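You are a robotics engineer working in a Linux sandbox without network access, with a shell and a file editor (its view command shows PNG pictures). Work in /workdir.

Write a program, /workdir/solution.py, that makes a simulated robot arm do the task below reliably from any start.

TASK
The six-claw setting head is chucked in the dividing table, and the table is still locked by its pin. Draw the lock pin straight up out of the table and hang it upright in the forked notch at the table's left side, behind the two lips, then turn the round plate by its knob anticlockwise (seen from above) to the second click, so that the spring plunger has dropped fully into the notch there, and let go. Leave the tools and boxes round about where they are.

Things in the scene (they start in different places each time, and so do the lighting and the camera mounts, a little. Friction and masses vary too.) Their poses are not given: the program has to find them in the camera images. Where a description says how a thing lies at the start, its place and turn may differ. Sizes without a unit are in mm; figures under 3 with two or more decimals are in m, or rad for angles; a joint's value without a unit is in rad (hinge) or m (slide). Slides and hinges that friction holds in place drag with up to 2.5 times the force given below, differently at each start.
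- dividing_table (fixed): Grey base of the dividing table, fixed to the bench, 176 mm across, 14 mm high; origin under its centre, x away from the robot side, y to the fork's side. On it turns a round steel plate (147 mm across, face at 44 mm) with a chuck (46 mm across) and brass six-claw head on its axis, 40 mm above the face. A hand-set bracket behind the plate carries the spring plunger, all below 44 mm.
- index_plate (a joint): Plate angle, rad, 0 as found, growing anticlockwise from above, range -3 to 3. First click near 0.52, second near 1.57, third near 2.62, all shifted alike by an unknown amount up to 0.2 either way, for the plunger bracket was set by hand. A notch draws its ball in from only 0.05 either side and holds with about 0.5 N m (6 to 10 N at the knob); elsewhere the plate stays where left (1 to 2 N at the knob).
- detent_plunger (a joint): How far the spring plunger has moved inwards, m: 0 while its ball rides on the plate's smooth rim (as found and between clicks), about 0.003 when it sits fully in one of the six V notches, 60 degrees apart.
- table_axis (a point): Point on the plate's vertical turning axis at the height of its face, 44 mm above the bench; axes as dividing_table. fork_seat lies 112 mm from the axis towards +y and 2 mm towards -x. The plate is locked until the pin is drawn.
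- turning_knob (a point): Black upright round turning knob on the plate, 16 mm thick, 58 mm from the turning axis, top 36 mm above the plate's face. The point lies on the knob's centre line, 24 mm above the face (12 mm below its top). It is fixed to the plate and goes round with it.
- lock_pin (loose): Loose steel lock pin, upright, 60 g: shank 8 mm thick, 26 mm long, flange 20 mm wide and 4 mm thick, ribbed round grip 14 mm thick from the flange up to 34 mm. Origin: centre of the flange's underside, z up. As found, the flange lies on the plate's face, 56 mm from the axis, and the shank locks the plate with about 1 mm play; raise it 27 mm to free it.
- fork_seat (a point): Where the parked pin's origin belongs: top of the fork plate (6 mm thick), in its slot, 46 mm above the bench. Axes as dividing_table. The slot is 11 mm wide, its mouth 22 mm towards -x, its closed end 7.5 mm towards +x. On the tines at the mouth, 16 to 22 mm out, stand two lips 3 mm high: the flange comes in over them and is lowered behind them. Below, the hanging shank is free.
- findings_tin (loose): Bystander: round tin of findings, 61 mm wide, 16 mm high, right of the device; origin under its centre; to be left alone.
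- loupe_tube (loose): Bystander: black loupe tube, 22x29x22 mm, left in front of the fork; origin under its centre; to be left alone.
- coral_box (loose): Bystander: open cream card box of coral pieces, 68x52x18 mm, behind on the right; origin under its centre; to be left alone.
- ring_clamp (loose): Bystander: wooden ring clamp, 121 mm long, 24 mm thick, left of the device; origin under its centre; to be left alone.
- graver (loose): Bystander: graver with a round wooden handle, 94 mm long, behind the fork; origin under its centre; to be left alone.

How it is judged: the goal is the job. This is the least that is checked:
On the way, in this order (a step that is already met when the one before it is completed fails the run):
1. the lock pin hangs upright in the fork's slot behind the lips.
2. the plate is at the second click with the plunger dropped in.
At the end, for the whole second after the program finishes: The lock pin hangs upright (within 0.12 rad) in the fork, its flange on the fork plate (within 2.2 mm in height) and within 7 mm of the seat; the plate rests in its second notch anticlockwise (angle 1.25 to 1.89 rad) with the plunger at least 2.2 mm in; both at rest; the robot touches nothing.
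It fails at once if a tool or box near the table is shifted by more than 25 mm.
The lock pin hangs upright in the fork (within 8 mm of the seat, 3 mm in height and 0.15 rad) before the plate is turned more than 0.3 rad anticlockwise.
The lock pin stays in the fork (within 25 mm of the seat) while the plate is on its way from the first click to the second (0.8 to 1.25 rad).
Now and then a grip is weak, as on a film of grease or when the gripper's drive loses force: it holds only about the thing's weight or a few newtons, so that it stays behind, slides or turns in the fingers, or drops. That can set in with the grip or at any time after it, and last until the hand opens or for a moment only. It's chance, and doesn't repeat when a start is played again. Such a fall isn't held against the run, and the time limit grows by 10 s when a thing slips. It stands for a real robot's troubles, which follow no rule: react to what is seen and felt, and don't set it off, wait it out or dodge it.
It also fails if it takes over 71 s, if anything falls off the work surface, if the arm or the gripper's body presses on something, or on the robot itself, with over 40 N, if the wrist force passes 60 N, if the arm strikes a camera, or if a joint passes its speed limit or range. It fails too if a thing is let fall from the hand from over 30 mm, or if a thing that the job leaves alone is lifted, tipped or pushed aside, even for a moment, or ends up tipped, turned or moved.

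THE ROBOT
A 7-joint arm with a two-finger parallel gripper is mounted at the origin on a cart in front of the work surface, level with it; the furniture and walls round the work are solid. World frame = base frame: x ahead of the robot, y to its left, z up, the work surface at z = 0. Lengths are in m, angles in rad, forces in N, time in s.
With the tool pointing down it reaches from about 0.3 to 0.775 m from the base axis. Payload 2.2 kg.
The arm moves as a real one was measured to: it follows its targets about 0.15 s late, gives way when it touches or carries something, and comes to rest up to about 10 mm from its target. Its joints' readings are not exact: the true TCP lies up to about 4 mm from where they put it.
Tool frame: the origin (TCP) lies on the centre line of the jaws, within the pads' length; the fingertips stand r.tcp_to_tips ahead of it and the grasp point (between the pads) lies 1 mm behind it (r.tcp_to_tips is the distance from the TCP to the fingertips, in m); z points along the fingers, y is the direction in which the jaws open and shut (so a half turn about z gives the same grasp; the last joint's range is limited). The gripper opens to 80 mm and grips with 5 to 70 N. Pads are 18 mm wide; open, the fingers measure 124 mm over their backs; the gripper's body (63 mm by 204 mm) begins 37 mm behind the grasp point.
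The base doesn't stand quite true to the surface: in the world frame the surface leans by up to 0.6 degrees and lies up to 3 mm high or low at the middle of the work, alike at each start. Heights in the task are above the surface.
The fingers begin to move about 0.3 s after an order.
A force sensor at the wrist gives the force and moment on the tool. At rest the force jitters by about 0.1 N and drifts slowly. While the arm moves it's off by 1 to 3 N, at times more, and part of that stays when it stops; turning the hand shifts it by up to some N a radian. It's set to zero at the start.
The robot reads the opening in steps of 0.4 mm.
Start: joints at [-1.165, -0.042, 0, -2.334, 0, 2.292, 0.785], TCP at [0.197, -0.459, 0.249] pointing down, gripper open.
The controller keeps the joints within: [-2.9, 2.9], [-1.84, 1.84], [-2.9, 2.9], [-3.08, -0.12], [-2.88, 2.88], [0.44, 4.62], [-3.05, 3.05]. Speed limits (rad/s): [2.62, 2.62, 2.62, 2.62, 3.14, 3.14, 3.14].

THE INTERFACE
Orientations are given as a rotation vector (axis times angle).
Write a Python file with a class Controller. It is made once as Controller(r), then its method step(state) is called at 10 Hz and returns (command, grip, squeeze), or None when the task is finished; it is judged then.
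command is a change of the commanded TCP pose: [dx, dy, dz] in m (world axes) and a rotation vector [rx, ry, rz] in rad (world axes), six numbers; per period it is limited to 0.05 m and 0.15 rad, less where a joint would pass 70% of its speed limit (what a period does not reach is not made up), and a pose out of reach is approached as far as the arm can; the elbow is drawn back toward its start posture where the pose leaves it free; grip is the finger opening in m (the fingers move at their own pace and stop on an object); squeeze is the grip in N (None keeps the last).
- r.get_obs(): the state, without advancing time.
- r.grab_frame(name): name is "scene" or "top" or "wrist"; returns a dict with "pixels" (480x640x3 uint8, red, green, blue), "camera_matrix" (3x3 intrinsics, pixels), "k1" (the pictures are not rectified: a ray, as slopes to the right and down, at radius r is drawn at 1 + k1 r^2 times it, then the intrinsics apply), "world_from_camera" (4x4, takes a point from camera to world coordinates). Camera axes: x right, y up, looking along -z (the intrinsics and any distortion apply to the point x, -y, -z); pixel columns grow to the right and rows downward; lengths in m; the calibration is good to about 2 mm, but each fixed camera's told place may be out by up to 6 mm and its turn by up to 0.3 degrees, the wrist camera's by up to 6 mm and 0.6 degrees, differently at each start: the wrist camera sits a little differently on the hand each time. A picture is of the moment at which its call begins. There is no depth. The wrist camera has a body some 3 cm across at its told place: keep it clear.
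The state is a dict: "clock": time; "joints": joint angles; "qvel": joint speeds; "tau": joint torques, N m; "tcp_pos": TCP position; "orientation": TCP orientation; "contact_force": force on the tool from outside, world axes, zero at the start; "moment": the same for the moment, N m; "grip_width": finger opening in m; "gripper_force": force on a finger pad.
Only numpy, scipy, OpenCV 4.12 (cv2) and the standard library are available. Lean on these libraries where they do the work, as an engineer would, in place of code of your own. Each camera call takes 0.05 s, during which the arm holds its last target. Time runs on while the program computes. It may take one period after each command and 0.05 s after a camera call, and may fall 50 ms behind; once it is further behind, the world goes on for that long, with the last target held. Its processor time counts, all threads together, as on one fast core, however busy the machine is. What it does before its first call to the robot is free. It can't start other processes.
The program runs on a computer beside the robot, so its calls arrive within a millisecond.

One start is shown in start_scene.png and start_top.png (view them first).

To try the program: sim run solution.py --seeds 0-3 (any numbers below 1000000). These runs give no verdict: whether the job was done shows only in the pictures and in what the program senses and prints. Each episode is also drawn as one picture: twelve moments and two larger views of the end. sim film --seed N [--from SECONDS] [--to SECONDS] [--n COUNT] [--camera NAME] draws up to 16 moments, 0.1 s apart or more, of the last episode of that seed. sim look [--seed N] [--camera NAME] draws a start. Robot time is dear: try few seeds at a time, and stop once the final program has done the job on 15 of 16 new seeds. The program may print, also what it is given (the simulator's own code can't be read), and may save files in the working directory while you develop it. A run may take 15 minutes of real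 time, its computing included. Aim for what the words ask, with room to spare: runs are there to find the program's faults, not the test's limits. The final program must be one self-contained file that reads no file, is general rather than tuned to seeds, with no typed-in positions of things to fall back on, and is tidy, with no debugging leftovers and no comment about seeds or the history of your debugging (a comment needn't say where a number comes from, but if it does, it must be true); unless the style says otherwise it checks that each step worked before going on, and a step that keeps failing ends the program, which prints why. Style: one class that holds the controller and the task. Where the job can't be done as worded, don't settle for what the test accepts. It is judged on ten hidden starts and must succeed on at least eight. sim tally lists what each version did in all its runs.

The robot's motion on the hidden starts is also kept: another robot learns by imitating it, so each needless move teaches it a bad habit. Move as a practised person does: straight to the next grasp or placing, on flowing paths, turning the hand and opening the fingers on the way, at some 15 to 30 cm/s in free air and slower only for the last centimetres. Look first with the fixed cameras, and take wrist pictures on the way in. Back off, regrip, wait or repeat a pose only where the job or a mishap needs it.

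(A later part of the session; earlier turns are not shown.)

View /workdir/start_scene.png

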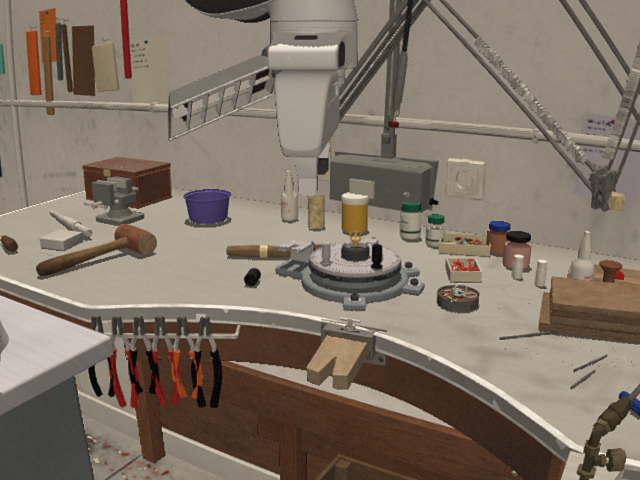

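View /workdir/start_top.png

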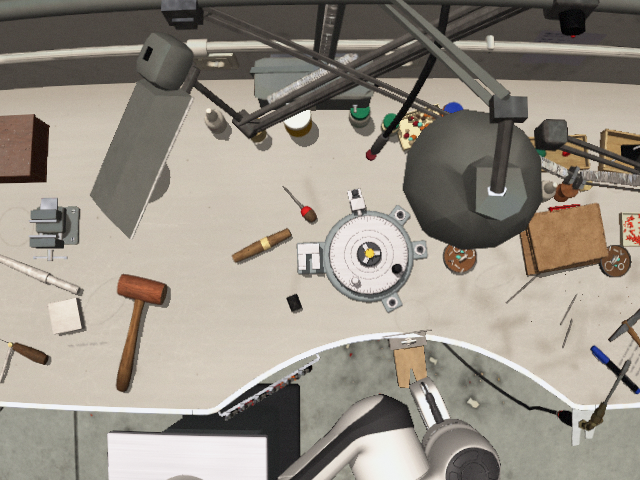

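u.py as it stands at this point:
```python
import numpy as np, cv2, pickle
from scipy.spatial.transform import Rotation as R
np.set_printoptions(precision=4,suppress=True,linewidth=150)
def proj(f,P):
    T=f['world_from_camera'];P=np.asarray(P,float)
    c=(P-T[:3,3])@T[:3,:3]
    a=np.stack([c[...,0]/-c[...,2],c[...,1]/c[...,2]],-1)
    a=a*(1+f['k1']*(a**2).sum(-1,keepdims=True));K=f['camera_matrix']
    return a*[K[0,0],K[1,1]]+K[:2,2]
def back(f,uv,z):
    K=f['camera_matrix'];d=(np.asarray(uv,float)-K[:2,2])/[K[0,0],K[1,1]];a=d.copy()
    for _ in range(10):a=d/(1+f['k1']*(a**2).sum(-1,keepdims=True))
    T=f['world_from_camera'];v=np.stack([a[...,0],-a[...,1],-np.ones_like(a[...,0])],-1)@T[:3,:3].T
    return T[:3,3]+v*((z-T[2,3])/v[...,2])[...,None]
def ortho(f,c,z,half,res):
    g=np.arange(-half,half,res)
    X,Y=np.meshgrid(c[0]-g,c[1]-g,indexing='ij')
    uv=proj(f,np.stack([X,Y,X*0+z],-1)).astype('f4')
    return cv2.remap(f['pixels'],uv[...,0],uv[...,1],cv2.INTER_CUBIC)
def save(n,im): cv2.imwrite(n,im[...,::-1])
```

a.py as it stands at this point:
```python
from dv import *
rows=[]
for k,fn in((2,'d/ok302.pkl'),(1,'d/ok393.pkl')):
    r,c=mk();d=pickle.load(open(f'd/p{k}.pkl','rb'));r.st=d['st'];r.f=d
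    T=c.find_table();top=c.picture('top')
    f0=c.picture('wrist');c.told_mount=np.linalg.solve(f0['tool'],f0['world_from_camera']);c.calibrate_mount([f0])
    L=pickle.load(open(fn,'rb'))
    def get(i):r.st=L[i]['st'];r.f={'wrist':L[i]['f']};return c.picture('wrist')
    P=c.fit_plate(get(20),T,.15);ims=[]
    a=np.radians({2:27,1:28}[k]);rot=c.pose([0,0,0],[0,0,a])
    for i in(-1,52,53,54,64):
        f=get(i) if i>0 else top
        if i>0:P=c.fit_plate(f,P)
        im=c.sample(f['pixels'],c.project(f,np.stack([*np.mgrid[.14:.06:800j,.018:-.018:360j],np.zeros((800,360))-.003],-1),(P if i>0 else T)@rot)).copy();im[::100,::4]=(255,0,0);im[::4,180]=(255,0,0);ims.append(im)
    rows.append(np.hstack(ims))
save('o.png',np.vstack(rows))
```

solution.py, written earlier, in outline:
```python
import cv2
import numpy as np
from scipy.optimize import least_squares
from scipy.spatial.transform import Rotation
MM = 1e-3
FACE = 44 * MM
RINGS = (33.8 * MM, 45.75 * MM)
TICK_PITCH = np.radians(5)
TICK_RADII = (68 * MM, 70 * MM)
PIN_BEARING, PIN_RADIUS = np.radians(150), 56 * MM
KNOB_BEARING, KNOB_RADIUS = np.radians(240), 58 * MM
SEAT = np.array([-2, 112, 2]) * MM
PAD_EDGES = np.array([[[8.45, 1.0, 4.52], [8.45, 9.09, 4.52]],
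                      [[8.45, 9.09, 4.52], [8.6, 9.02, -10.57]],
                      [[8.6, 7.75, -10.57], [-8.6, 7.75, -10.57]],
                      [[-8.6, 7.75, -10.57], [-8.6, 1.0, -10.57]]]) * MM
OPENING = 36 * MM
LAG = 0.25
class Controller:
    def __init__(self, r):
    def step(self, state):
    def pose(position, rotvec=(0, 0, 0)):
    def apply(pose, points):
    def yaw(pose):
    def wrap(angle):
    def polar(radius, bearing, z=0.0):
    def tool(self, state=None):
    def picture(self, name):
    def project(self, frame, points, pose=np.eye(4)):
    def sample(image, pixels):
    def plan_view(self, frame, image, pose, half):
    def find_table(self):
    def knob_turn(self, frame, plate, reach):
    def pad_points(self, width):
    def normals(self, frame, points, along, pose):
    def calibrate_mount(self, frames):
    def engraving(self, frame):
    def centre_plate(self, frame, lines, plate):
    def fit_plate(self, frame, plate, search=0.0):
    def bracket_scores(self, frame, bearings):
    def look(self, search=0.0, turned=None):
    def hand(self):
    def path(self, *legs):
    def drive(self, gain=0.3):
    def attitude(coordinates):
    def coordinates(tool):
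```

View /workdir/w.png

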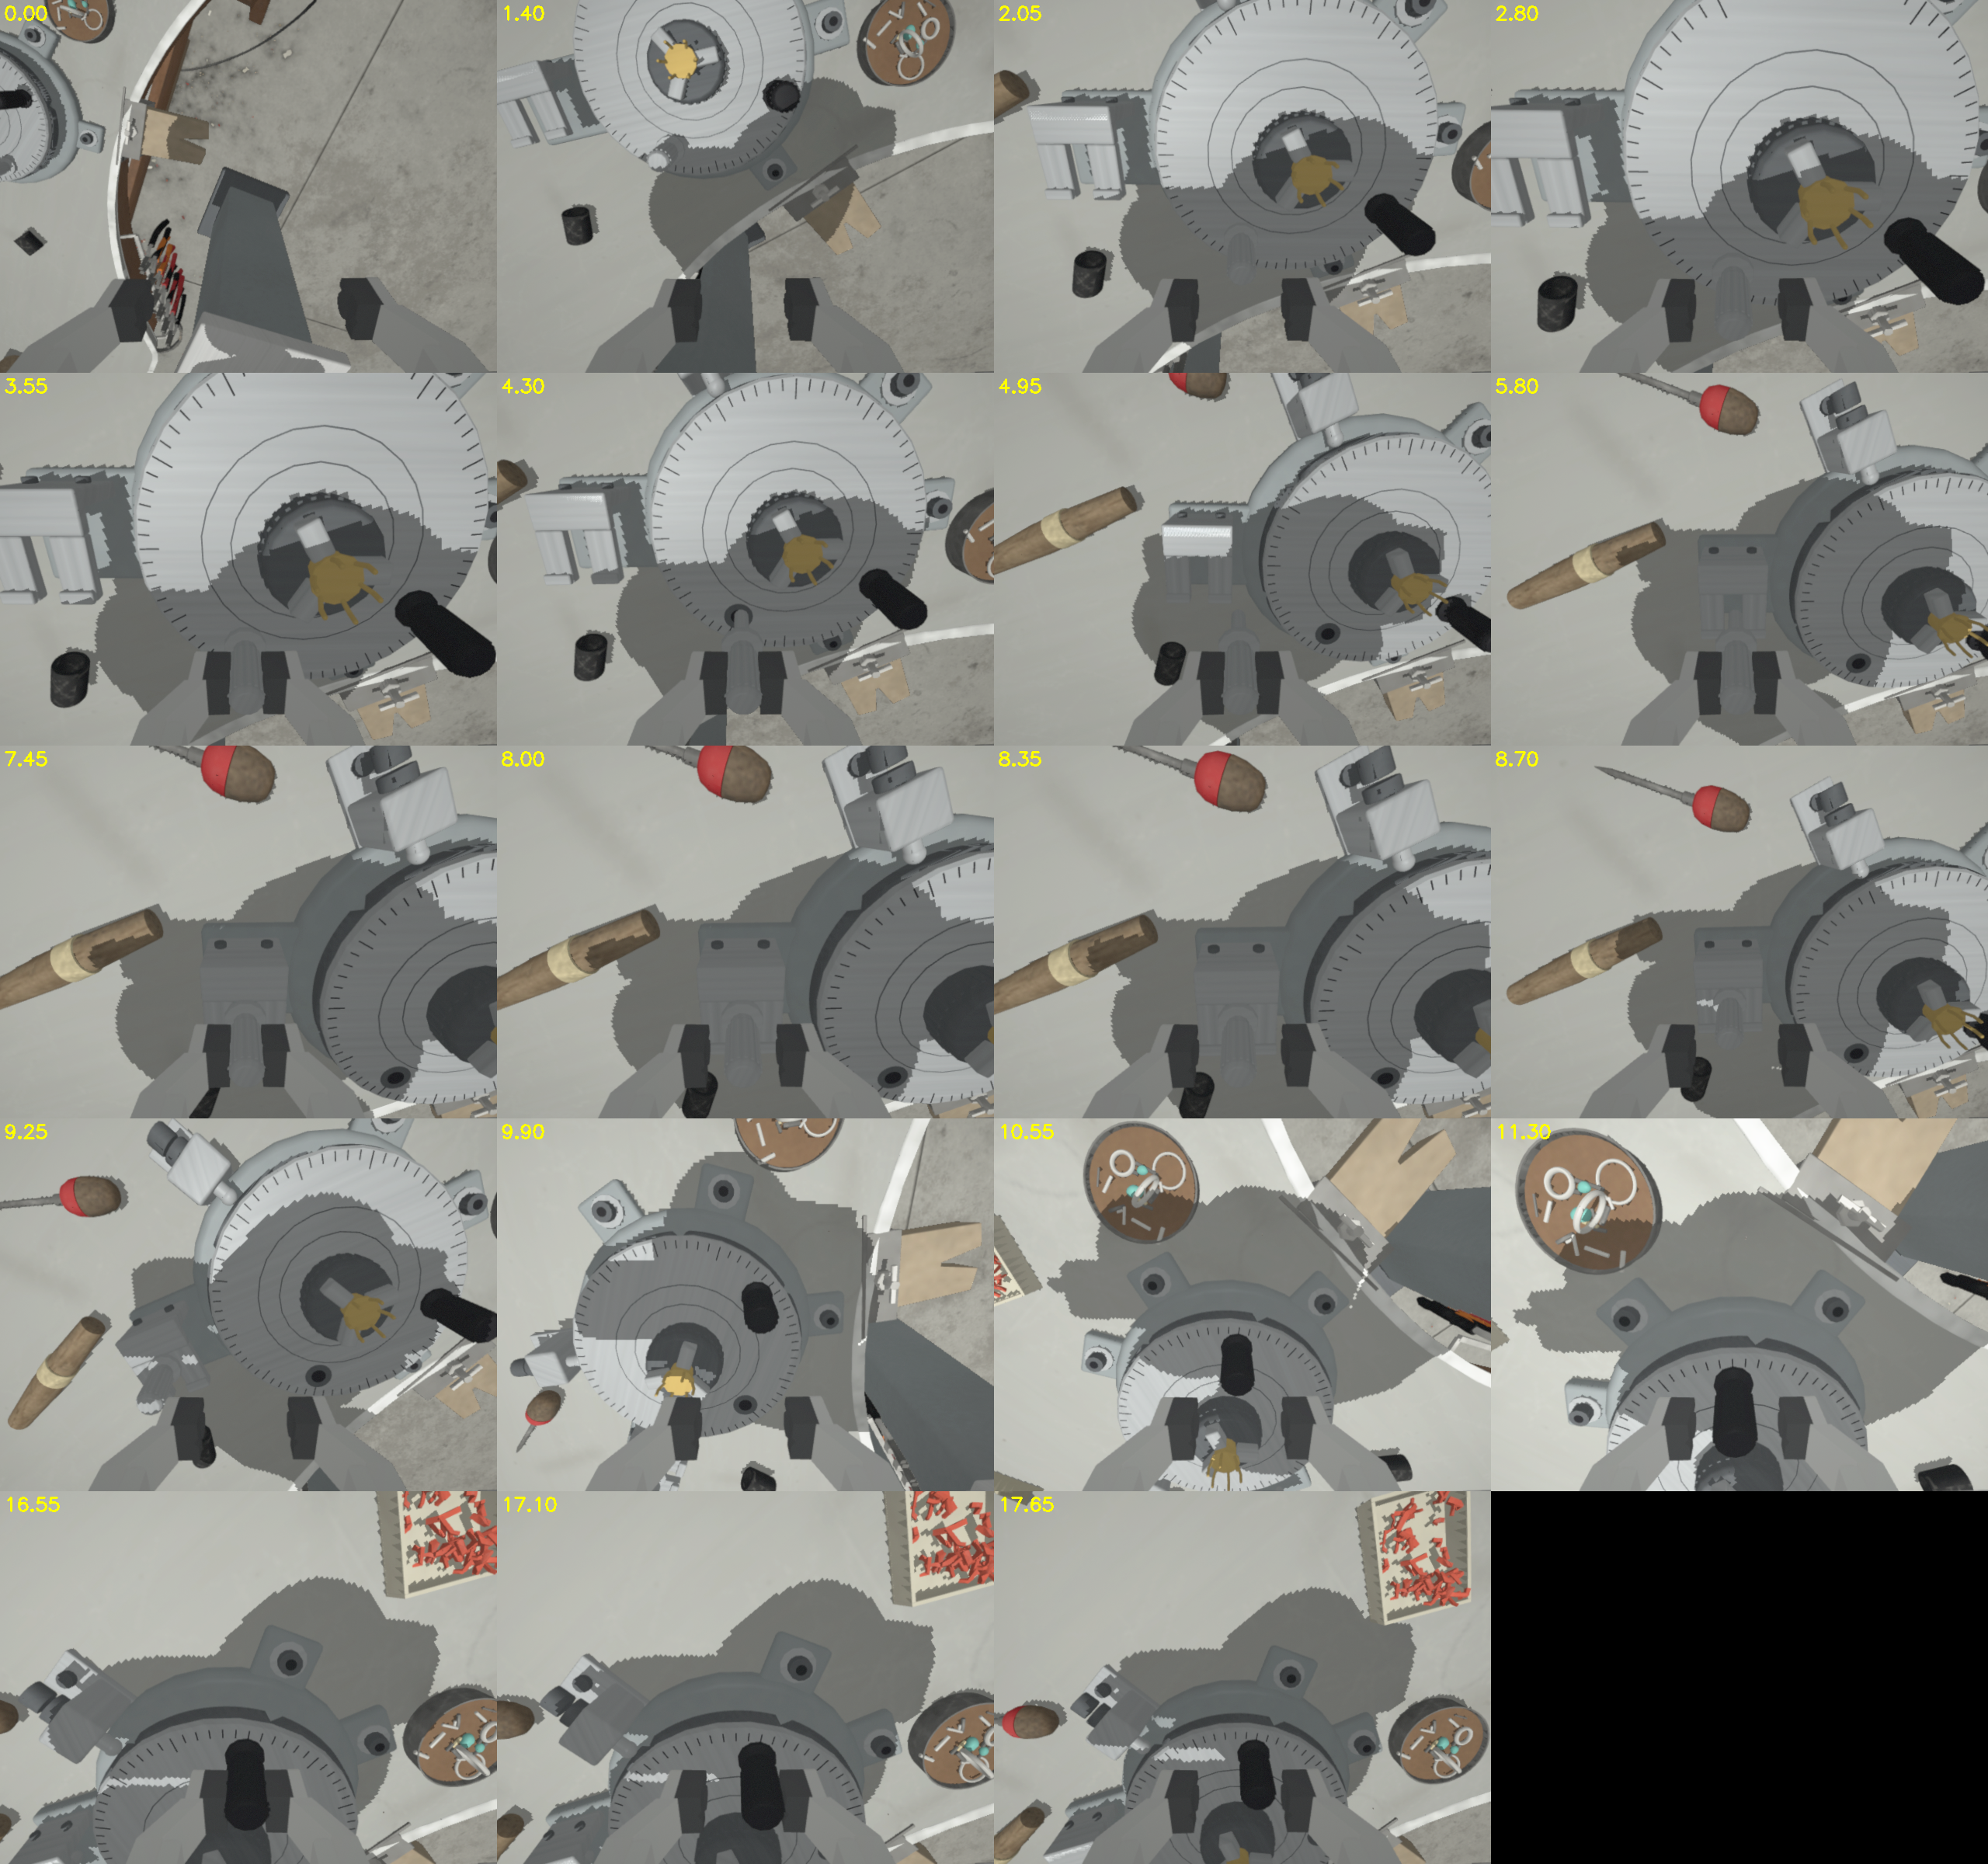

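```bash
cd /workdir; cat > kin.py <<'E'
from u import *
DH=[(0,.333,0),(0,0,-1),(0,.316,1),(.0825,0,1),(-.0825,.384,-1),(0,0,1),(.088,0,1)]
def fk(q,L=.2104):
    T=np.eye(4);Z=[];O=[]
    for (a,d,al),t in zip(DH,q):
        A=np.eye(4);A[:3,:3]=R.from_euler('XZ',[al*np.pi/2,t]).as_matrix();A[:3,3]=[a,-np.sin(al*np.pi/2)*d,np.cos(al*np.pi/2)*d];T=T@A;Z.append(T[:3,2]);O.append(T[:3,3])
    p=T[:3,3]+T[:3,2]*L;Z=np.array(Z)
    return p,T[:3,:3]@R.from_euler('z',-np.pi/4).as_matrix(),np.vstack([np.cross(Z,p-np.array(O)).T,Z.T])
E
cat > a.py <<'E'
from kin import *
import solution as S
L,P=pickle.load(open('d/r480_393.pkl','rb'))
for l in L[::40]:print(fk(l['st']['joints'])[0]-l['st']['tcp_pos'],l['st']['joints'])
ts=np.array([l['order'][0] for l in L]);O=np.array([l['order'][1] for l in L])
for l in L[:125]:
    st=l['st'];o=np.array([np.interp(st['clock']-.25,ts,c) for c in O.T])
    e=np.r_[o[:3]-st['tcp_pos'],(S.Controller.attitude(o)*R.from_rotvec(st['orientation']).inv()).as_rotvec()]
    J=fk(st['joints'])[2];dq=np.linalg.solve(np.delete(J,2,1),e)
    f=lambda v,k=1:' '.join('%6.1f'%(x*k) for x in v)
    print('%5.2f'%st['clock'],f(dq,1e3),'| v',f(st['qvel'],1e3),'| q3 %.4f'%st['joints'][2])
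E
python3 a.py
```

```text
[ 0.     -0.      0.0008] [-1.1651 -0.0426  0.0001 -2.3373 -0.      2.2922  0.7854]
[-0.      0.      0.0008] [-0.7676  0.4242  0.0869 -2.1538 -0.0734  2.5901  0.5054]
[-0.      0.      0.0008] [-0.5584  0.4989  0.0408 -2.045  -0.0374  2.5733  0.6411]
[-0.     -0.      0.0008] [-0.6826  0.6017 -0.1037 -1.9369  0.1058  2.5345  2.2768]
[-0.      0.      0.0008] [-0.8014  0.7288  0.1065 -1.7022 -0.1304  2.4377  0.8416]
 0.00    5.4    1.1   -3.4    0.0    6.9   -2.9 | v   -3.3   -1.4   -2.6   -0.0    1.5    4.3    0.8 | q3 0.0001
 0.20    5.4    1.1   -3.4   -0.0    6.9   -2.9 | v   -0.8   -0.9    0.3    1.5    2.3   -1.0    0.6 | q3 0.0001
 0.30    4.5    1.1   -2.8    0.1    6.9   -2.9 | v    8.3   -2.1   25.7  -16.1    1.4    2.6   -0.8 | q3 0.0009
 0.40    3.2    4.0   -1.5    0.3   12.0   -7.2 | v   67.6   13.9   83.0  -44.2   -0.9    3.1   -1.0 | q3 0.0062
 0.50    1.4    8.8   -1.3    0.5   23.8  -16.9 | v  140.3   72.3  136.3  -54.0    0.1   75.2  -38.7 | q3 0.0174
 0.60   -2.4   11.7   -0.6    0.3   29.1  -25.9 | v  184.3  154.9  165.4  -55.2    0.4  211.4 -101.0 | q3 0.0327
 0.70   -5.3   12.7    0.9   -1.0   29.7  -32.5 | v  207.0  232.3  175.2  -40.0    1.6  290.5 -177.3 | q3 0.0501
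 0.80   -6.6   12.7    2.5   -4.2   28.9  -36.3 | v  220.8  294.8  181.3    2.5    2.5  325.3 -232.6 | q3 0.0682
 0.90   -6.9   13.8    6.2  -10.0   25.7  -37.0 | v  233.9  317.7  186.5   -0.2   -0.7  354.2 -272.3 | q3 0.0866
 1.00   -7.1   17.6   13.9  -17.7   20.2  -35.3 | v  243.7  335.2  182.9   36.5  -58.4  327.2 -269.0 | q3 0.1052
 1.10   -7.5   22.3   19.9  -21.7   16.6  -34.5 | v  253.2  369.5  175.4  126.3 -130.1  269.8 -236.6 | q3 0.1231
 1.20   -7.9   26.4   23.5  -24.0   14.9  -33.8 | v  260.5  404.7  148.4  207.6 -176.0  209.2 -217.9 | q3 0.1392
 1.30   -7.9   29.2   26.0  -25.8   13.6  -32.6 | v  261.6  433.7  115.4  261.4 -194.9  162.4 -204.5 | q3 0.1525
 1.40   -7.5   30.0   27.4  -26.8   12.4  -30.9 | v  254.6  445.7   81.4  295.3 -191.5  123.8 -196.2 | q3 0.1624
 1.55   -2.4   31.1   29.9  -28.6   12.2  -31.7 | v  182.2  335.6    0.4  250.5 -116.8   48.9 -144.3 | q3 0.1697
 1.65   -2.4   24.2   24.4  -24.7   12.0  -25.6 | v  125.9  271.9    1.3  229.7 -108.4   36.0 -219.6 | q3 0.1698
 1.75   -0.3   24.0   22.8  -23.5   13.2  -19.7 | v  155.7  260.0    3.0  209.2  -89.0   43.1 -168.3 | q3 0.1699
 1.85   -1.0   24.7   22.5  -25.3   15.1  -17.1 | v  142.2  244.4    1.1  157.4  -52.2   64.8  -92.6 | q3 0.1699
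 1.95   -4.1   21.6   19.7  -28.5   16.7  -12.3 | v   72.8  200.4    0.3   87.3  -20.9   86.8  -48.7 | q3 0.1699
 2.05   -4.6   18.3   16.8  -31.3   18.1   -5.1 | v   44.2  150.2  -54.0   35.1    2.2  109.4  -39.6 | q3 0.1673
 2.20   -0.6   18.6   15.0  -32.5   21.5    4.2 | v   32.2   94.7  -60.2   12.7    3.2   92.6  -19.6 | q3 0.1566
 2.30    0.4   18.3   14.5  -32.3   21.4    6.5 | v   59.5   79.3  -70.0    0.9    0.7   95.2    1.5 | q3 0.1503
 2.40    0.1   19.2   14.8  -31.8   22.3    9.7 | v   84.7   99.4  -78.9    3.8   -3.4  111.4    2.2 | q3 0.1428
 2.50   -0.5   19.5   15.1  -30.9   22.6   13.6 | v   91.7  106.5  -80.3   -0.4    0.4  117.3   -2.4 | q3 0.1348
 2.60   -0.7   18.0   15.3  -28.3   21.0   15.9 | v   77.7   85.0  -73.0    7.9   -0.9   94.9   -0.7 | q3 0.1270
 2.70   -0.4   16.1   14.3  -24.0   19.8   16.9 | v   64.4   41.6  -62.8   15.8   -0.3   43.1   -1.9 | q3 0.1202
 2.80    0.2   15.0   12.6  -18.5   19.6   17.2 | v   47.1   -3.7  -48.2    8.5    4.4    5.8    4.6 | q3 0.1147
 2.95    0.8   13.4    9.8  -10.2   19.9   17.4 | v   30.1   -0.6  -28.2    7.2   -0.2    0.4   -0.1 | q3 0.1089
 3.05    1.0   12.5    9.0   -5.6   19.8   16.8 | v   28.6    2.0  -27.5   -1.0    1.8    2.0   -1.8 | q3 0.1063
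 3.15    1.3   11.4    7.9   -1.4   19.8   16.4 | v   32.7   -0.7  -27.0    0.9   38.8   -0.4   -0.7 | q3 0.1038
 3.25    1.3   10.1    6.4    0.6   19.8   15.8 | v   30.1    0.3  -20.7   -0.5   56.9    2.7   -0.6 | q3 0.1014
 3.35    1.2    8.8    5.1    1.5   19.8   14.9 | v   26.8   -0.8  -20.8    0.2   54.5   -0.5   -0.3 | q3 0.0991
 3.45   -0.1    8.2    4.5   -0.1   19.8   13.9 | v   45.4   -3.4  -23.7   -4.3   36.8   -3.0   -0.8 | q3 0.0975
 3.55   -0.4    8.0    4.3    0.3   20.0   11.7 | v   28.4    4.3  -26.4    2.0   29.7   -2.5   -4.1 | q3 0.0942
 3.70   -0.4    7.8    3.9    0.1   20.1    9.3 | v   19.6    0.3  -19.4    0.7   21.6   -2.5   -1.2 | q3 0.0908
 3.80   -0.3    3.4    1.8    1.7   17.6    7.0 | v   15.2   -1.2  -13.9   -1.4   37.1   -0.7   -1.9 | q3 0.0893
 3.90    0.1   -5.2   -1.2    3.5   11.3    3.5 | v   11.4  -16.7  -15.1    0.6   39.5   -4.9    1.4 | q3 0.0881
 4.00    0.4  -17.2   -4.9    5.9   -0.6   -1.4 | v    8.1  -83.8   -2.1  -24.5   48.1  -32.8   -1.0 | q3 0.0875
 4.10    0.7  -25.2   -6.6    8.6   -8.7   -6.8 | v    7.3 -179.1   -1.1  -29.4   42.4 -140.1   -1.8 | q3 0.0873
 4.20    0.3  -26.0   -8.1   10.4   -9.5  -12.4 | v   11.6 -251.3    1.8  -27.1   41.3 -210.9   -2.9 | q3 0.0873
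 4.30    0.0  -21.5   -9.2   12.3  -12.7  -16.8 | v   12.0 -242.4   -9.4    2.4   28.3  -34.0  -21.9 | q3 0.0869
 4.45    2.4  -12.8   -9.9   13.6  -18.3  -17.1 | v   46.9  -84.5   -1.4  -13.1   21.1  -78.8    1.9 | q3 0.0866
 4.55    4.2   -9.0   -6.1   11.9  -17.8   -9.2 | v  124.1   -6.4    0.6  -28.0   29.5  -33.1   -0.5 | q3 0.0866
 4.65    3.1   -4.8    1.2    9.0  -20.0    3.5 | v  224.2   -3.7    0.4  -13.8   41.6  -44.7   60.6 | q3 0.0866
 4.75    1.8    4.0   11.5    7.4  -23.9   11.5 | v  291.2    0.4   -2.5   -1.1    6.7  -18.4  225.0 | q3 0.0866
 4.85   -0.9   13.7   24.1    7.3  -29.1   13.3 | v  300.3   39.3    0.4   63.8    0.7  -36.0  291.6 | q3 0.0866
 4.95   -2.8   20.4   31.9    6.5  -32.2   14.3 | v  259.1   94.5   -2.9  150.1   -4.3  -68.3  285.8 | q3 0.0866
 5.10   -0.5   24.4   37.5    5.0  -35.2   19.0 | v  120.4  125.9   -1.8  160.3    1.9  -62.7  155.4 | q3 0.0866
 5.20   -0.2   21.0   34.5    4.4  -34.7   17.6 | v   60.7  119.5   -3.1  152.6    0.5  -62.7  108.7 | q3 0.0866
 5.30    1.7   18.4   32.0    3.4  -34.1   18.6 | v   42.5  100.9   -0.1  131.6   -0.8  -58.5   78.2 | q3 0.0866
 5.40    1.9   15.9   29.3    2.9  -33.1   18.7 | v   23.7   59.4  -18.1   76.8    0.2  -42.3   33.3 | q3 0.0858
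 5.50    2.6   13.7   26.7    3.8  -31.8   17.8 | v   17.3   25.5  -30.4   33.9   -0.2  -25.9    7.4 | q3 0.0833
 5.60    3.8   13.1   25.6    4.7  -30.7   17.7 | v   21.9    1.1  -24.9   17.1    6.5  -18.7    5.6 | q3 0.0806
 5.70    3.8   12.8   24.8    4.8  -30.0   17.5 | v   31.0    2.5  -22.9    4.9   13.7   -4.1    0.1 | q3 0.0783
 5.80    3.4   12.1   24.0    4.8  -29.6   17.0 | v   32.6    0.4  -18.7    0.4   12.7    2.3   -2.0 | q3 0.0762
 5.95    3.0   11.2   23.0    5.3  -29.0   15.8 | v   20.5   -2.5  -18.4   -0.3    7.0    1.3   -0.7 | q3 0.0730
 6.05    2.9   11.8   22.6    5.6  -27.8   15.0 | v   15.8    1.9  -21.5    3.2    6.3    1.0   -0.9 | q3 0.0711
 6.15    3.1   13.0   22.3    5.7  -25.0   14.1 | v   18.4   16.8  -18.1   -0.4   11.3    0.9   -1.3 | q3 0.0691
 6.25    3.0   14.4   22.1    5.6  -19.7   13.2 | v   25.5   46.2  -22.4    0.5    8.0   -1.0   -1.3 | q3 0.0671
 6.35    2.8   15.5   22.1    5.5  -12.7   12.3 | v   19.7   62.5  -21.7    1.0    7.4    0.6    1.1 | q3 0.0650
 6.45    2.6   16.6   22.1    5.4   -3.9   11.4 | v   22.4   77.0  -18.8   16.1    7.4   -2.0    1.6 | q3 0.0630
 6.55    2.3   17.5   20.5    5.2    6.9   10.5 | v   20.1   89.0  -17.4   31.7    3.2    2.7    2.2 | q3 0.0611
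 6.65    2.1   18.0   18.3    4.9   15.7    9.6 | v   19.1   98.6  -18.9   28.3    4.3   75.3    0.1 | q3 0.0592
 6.75    2.0   17.8   17.0    4.6   18.9    8.7 | v   15.4   99.3  -17.9   18.5    3.2  124.0    2.7 | q3 0.0573
 6.85    1.9   16.9   16.2    4.5   19.9    7.6 | v   11.3   96.2  -16.6   12.7    3.3  130.5   -0.8 | q3 0.0555
 6.95    1.9   15.8   15.4    4.5   20.0    6.5 | v   12.9   76.9  -15.3   10.5    4.8  112.5    3.4 | q3 0.0539
 7.05    1.8   14.9   14.5    4.5   20.0    5.2 | v   14.5   49.8  -14.8    6.1    3.4   80.8   -1.0 | q3 0.0524
 7.15    1.7   16.8   13.4    4.5   21.7    3.9 | v   13.5    6.2  -11.5   -1.7    8.5   22.6   -1.3 | q3 0.0512
 7.25    1.6   17.0   13.0    4.7   22.4    2.8 | v   13.5   -0.8  -10.5    0.7    7.7    9.0    0.2 | q3 0.0500
 7.35    1.6   16.9   13.0    4.9   22.2    1.9 | v   10.7    1.2  -12.5   -2.3   12.9    1.5    3.6 | q3 0.0488
 7.45    1.6   16.9   13.0    5.1   22.0    1.2 | v   11.0    0.6  -12.2   -0.3    9.3    1.3   -0.8 | q3 0.0477
 7.60    1.6   16.9   12.9    5.5   21.9    0.2 | v    9.9    0.2   -8.2   -5.8    5.5    1.8    0.2 | q3 0.0462
 7.70    1.6   16.8   13.0    5.6   21.7   -0.4 | v    7.9    0.9   -7.9    1.0    7.6   -0.5   -0.6 | q3 0.0454
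 7.80    1.5   16.7   12.9    5.7   21.6   -0.9 | v    8.0   -0.6  -10.6   -0.2    9.7   -2.0    0.8 | q3 0.0446
 7.90    1.6   16.6   12.9    5.9   21.4   -1.6 | v    7.7   -1.1   -6.7    0.7    7.5    3.0   -0.5 | q3 0.0436
 8.00    1.6   16.6   12.9    6.0   21.3   -2.2 | v    7.7    0.5   -7.3    1.2    7.0   -1.2   -2.7 | q3 0.0427
 8.15    1.5   16.5   12.9    6.2   21.2   -3.0 | v    4.4    1.4   -7.3    2.2    5.6    1.8    1.9 | q3 0.0415
 8.25    1.4   11.2    9.5    7.1   18.8   -5.7 | v    2.0    1.3    0.1   30.3    0.7   -1.2   -2.2 | q3 0.0412
 8.35    1.4   -1.1    0.7    8.8   10.3   -9.0 | v   -1.1  -25.8   -4.2   59.9    1.4    2.1   -1.1 | q3 0.0412
 8.50    1.6  -21.6  -11.0   12.8  -16.6  -15.8 | v    1.0 -140.7    2.9   -1.7    9.6   -4.2   -1.0 | q3 0.0411
 8.60    1.8  -22.7  -14.9   12.3  -22.5  -10.4 | v    3.7 -169.0  -17.7   -2.5   47.7 -142.7   -0.4 | q3 0.0408
 8.70    2.4  -21.8  -17.9    8.8  -20.0    4.5 | v   18.2 -176.9  -60.7  -43.7  106.6 -188.8   57.7 | q3 0.0371
 8.85    2.3  -16.7  -15.0    6.5  -18.3   35.5 | v    9.2  -70.4  -86.2  -74.2   64.4  -53.8  220.0 | q3 0.0240
 8.95    2.6  -15.4  -11.4    6.2  -18.5   39.6 | v   23.2  -10.4 -146.0  -46.5   95.8  -21.2  464.4 | q3 0.0130
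 9.05    4.7  -16.7   -9.6    7.5  -20.4   40.4 | v   24.2   -0.5 -210.2  -21.0  123.5  -19.5  639.7 | q3 -0.0049
 9.15    6.3  -16.1   -8.0    9.1  -21.9   50.7 | v   10.6    0.1 -235.6    0.6  149.5  -15.0  754.0 | q3 -0.0273
 9.25    8.1  -14.1   -4.3   10.3  -24.4   57.8 | v    2.0   -0.9 -246.3    0.6  164.0   -9.3  852.3 | q3 -0.0513
 9.40    5.6   -8.6    5.4   12.3  -29.8   83.1 | v    2.4    1.2 -159.4    4.2  126.2  -14.4  680.2 | q3 -0.0847
 9.50    4.6   -4.7    9.7   10.5  -30.7   70.9 | v   27.3    0.4 -197.6   37.4  159.4  -48.3  928.5 | q3 -0.1016
 9.60    4.8    1.9   15.0   11.6  -30.1   61.1 | v   -0.4   -2.2 -246.1   61.8  176.3  -80.2 1001.3 | q3 -0.1242
 9.70    5.9   12.0   22.9   14.7  -29.1   65.7 | v    0.3    8.2 -268.6   77.1  180.8  -98.0 1036.6 | q3 -0.1505
 9.80    6.7   20.6   29.5   16.9  -27.7   67.8 | v   -1.4   60.4 -230.5  115.5  183.9  -87.9 1089.5 | q3 -0.1757
 9.90    5.7   24.6   33.5   17.3  -27.7   68.5 | v   -0.8  127.5 -189.0  145.9  179.4  -62.4 1140.7 | q3 -0.1967
10.05    1.2   24.6   36.4   17.3  -29.4   89.9 | v    2.3  136.9  -92.0  137.2  120.2  -40.9  822.9 | q3 -0.2198
10.15    0.6   20.0   32.4   13.4  -28.7   71.1 | v   -0.5  117.8  -86.9  127.2  121.9  -44.1 1003.2 | q3 -0.2280
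10.25    0.7   17.8   29.9   11.2  -27.6   60.6 | v   -1.8   91.5  -99.4  116.8  109.9  -49.5 1037.5 | q3 -0.2375
10.35    1.8   16.4   27.5    9.8  -25.5   64.9 | v   15.0   55.7  -71.9   77.1   84.5  -37.5  989.1 | q3 -0.2461
10.45    2.1   15.4   24.9    7.9  -22.4   62.7 | v   37.6   38.2  -33.1   26.7   59.7   -3.9  906.3 | q3 -0.2513
10.55    0.3   16.6   24.3    7.5  -17.2   56.2 | v   33.9   58.4   -4.5    4.6   40.0   -2.0  782.3 | q3 -0.2532
10.70   -1.1   19.7   23.3   11.6   -2.5   50.5 | v    4.4   86.8    1.3   27.0   14.6   -1.4  411.9 | q3 -0.2533
10.80   -0.8   19.4   21.4   14.5    6.1   32.2 | v   -4.1   98.5    1.5   29.3    7.3   -1.7  321.7 | q3 -0.2532
10.90   -0.6   20.1   19.4   20.9   17.5   18.5 | v   -0.0  121.8    0.6   29.4    0.0   49.8  173.9 | q3 -0.2533
11.00   -0.4   20.7   18.4   28.8   23.5    4.7 | v  -11.1  129.8   24.8   20.7   -1.7  138.5   41.2 | q3 -0.2528
11.10   -1.1   18.7   17.2   31.7   23.7   -6.0 | v  -73.5  108.3   87.7   18.9   -1.2  158.8    2.0 | q3 -0.2470
11.20   -1.7   15.5   15.1   29.0   23.1  -12.4 | v -105.6   56.1  114.5   17.5    3.8  118.5    2.4 | q3 -0.2366
11.30   -1.6   13.3   12.6   23.1   23.0  -17.1 | v -110.4   -2.3  111.3    2.5   -0.4   63.2   -2.1 | q3 -0.2252
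11.45   -0.9   10.3    7.7   12.6   24.9  -22.8 | v  -81.4   -1.1   74.9   12.2   -9.1   21.2   -1.8 | q3 -0.2106
11.55   -0.6    8.5    5.5    8.9   24.9  -23.4 | v  -75.7    0.7   75.5    1.9  -65.5   29.4    0.8 | q3 -0.2032
11.65   -0.9    6.1    3.2    7.9   25.2  -24.6 | v  -73.8   -1.7   76.7    1.5  -98.0   25.6    0.6 | q3 -0.1955
11.75   -0.9    3.4    0.1    7.1   25.7  -26.0 | v  -71.2    2.1   70.5    3.9 -102.8   18.9    1.6 | q3 -0.1881
11.85   -0.9    0.7   -2.7    6.7   26.1  -26.0 | v  -70.6   -0.9   66.8   -1.2  -88.6   18.4   -0.6 | q3 -0.1813
11.95   -0.9   -0.7   -4.0    6.8   26.9  -23.9 | v  -57.9   -2.7   59.6    8.3  -67.3    3.8    2.1 | q3 -0.1750
12.05   -0.9   -1.0   -4.6    6.8   27.3  -20.1 | v  -60.4   -5.9   59.9    2.4  -52.6    0.2    0.1 | q3 -0.1691
12.15   -0.8   -1.2   -4.9    5.9   27.6  -16.1 | v  -57.2   -5.0   61.1    0.7  -49.8    3.1   -1.2 | q3 -0.1632
12.25   -0.8   -1.1   -4.8    5.0   27.8  -13.7 | v  -61.2   -3.4   59.8    4.6  -55.3   -0.2   -3.4 | q3 -0.1571
12.35   -0.9   -0.5   -3.8    4.8   27.6  -15.6 | v  -70.0   -4.5   71.3    4.3  -75.9    1.5    1.0 | q3 -0.1504
12.45   -1.1    0.7   -1.7    5.5   26.8  -22.9 | v  -81.4    2.3   78.2   17.1  -95.5   -2.3   -0.1 | q3 -0.1430
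12.55   -1.5    2.3    1.2    7.0   25.4  -33.8 | v  -89.8   -1.5   89.8   10.4 -104.6    2.0  -53.1 | q3 -0.1345
12.65   -1.8    4.6    5.3    7.0   23.3  -41.6 | v -100.2    2.8   99.3   17.8  -89.4    7.8 -123.2 | q3 -0.1249
12.75   -1.9    6.7    9.6    5.8   19.4  -47.4 | v -109.3   18.5  105.8   42.6  -97.8    2.7 -192.5 | q3 -0.1144
12.85   -2.0    7.8   12.1    5.0   16.2  -51.3 | v -105.4   30.8  104.5   58.7 -102.5   -9.7 -252.8 | q3 -0.1037
12.95   -2.0    8.9   14.8    4.9   12.6  -53.9 | v -104.6   32.4  108.3   66.3 -109.2   -7.5 -300.6 | q3 -0.0930
13.05   -2.1    9.8   17.3    5.2    8.4  -56.0 | v -107.7   38.1  108.5   68.5 -109.5   18.6 -341.7 | q3 -0.0821
13.15   -2.1   11.0   20.4    5.5    3.7  -57.8 | v -104.1   48.7  109.8   90.1 -117.2   -2.0 -376.3 | q3 -0.0709
13.25   -2.1   12.0   23.2    6.0   -1.4  -59.0 | v -102.8   45.8  115.8   84.8 -120.3    2.2 -411.8 | q3 -0.0595
```

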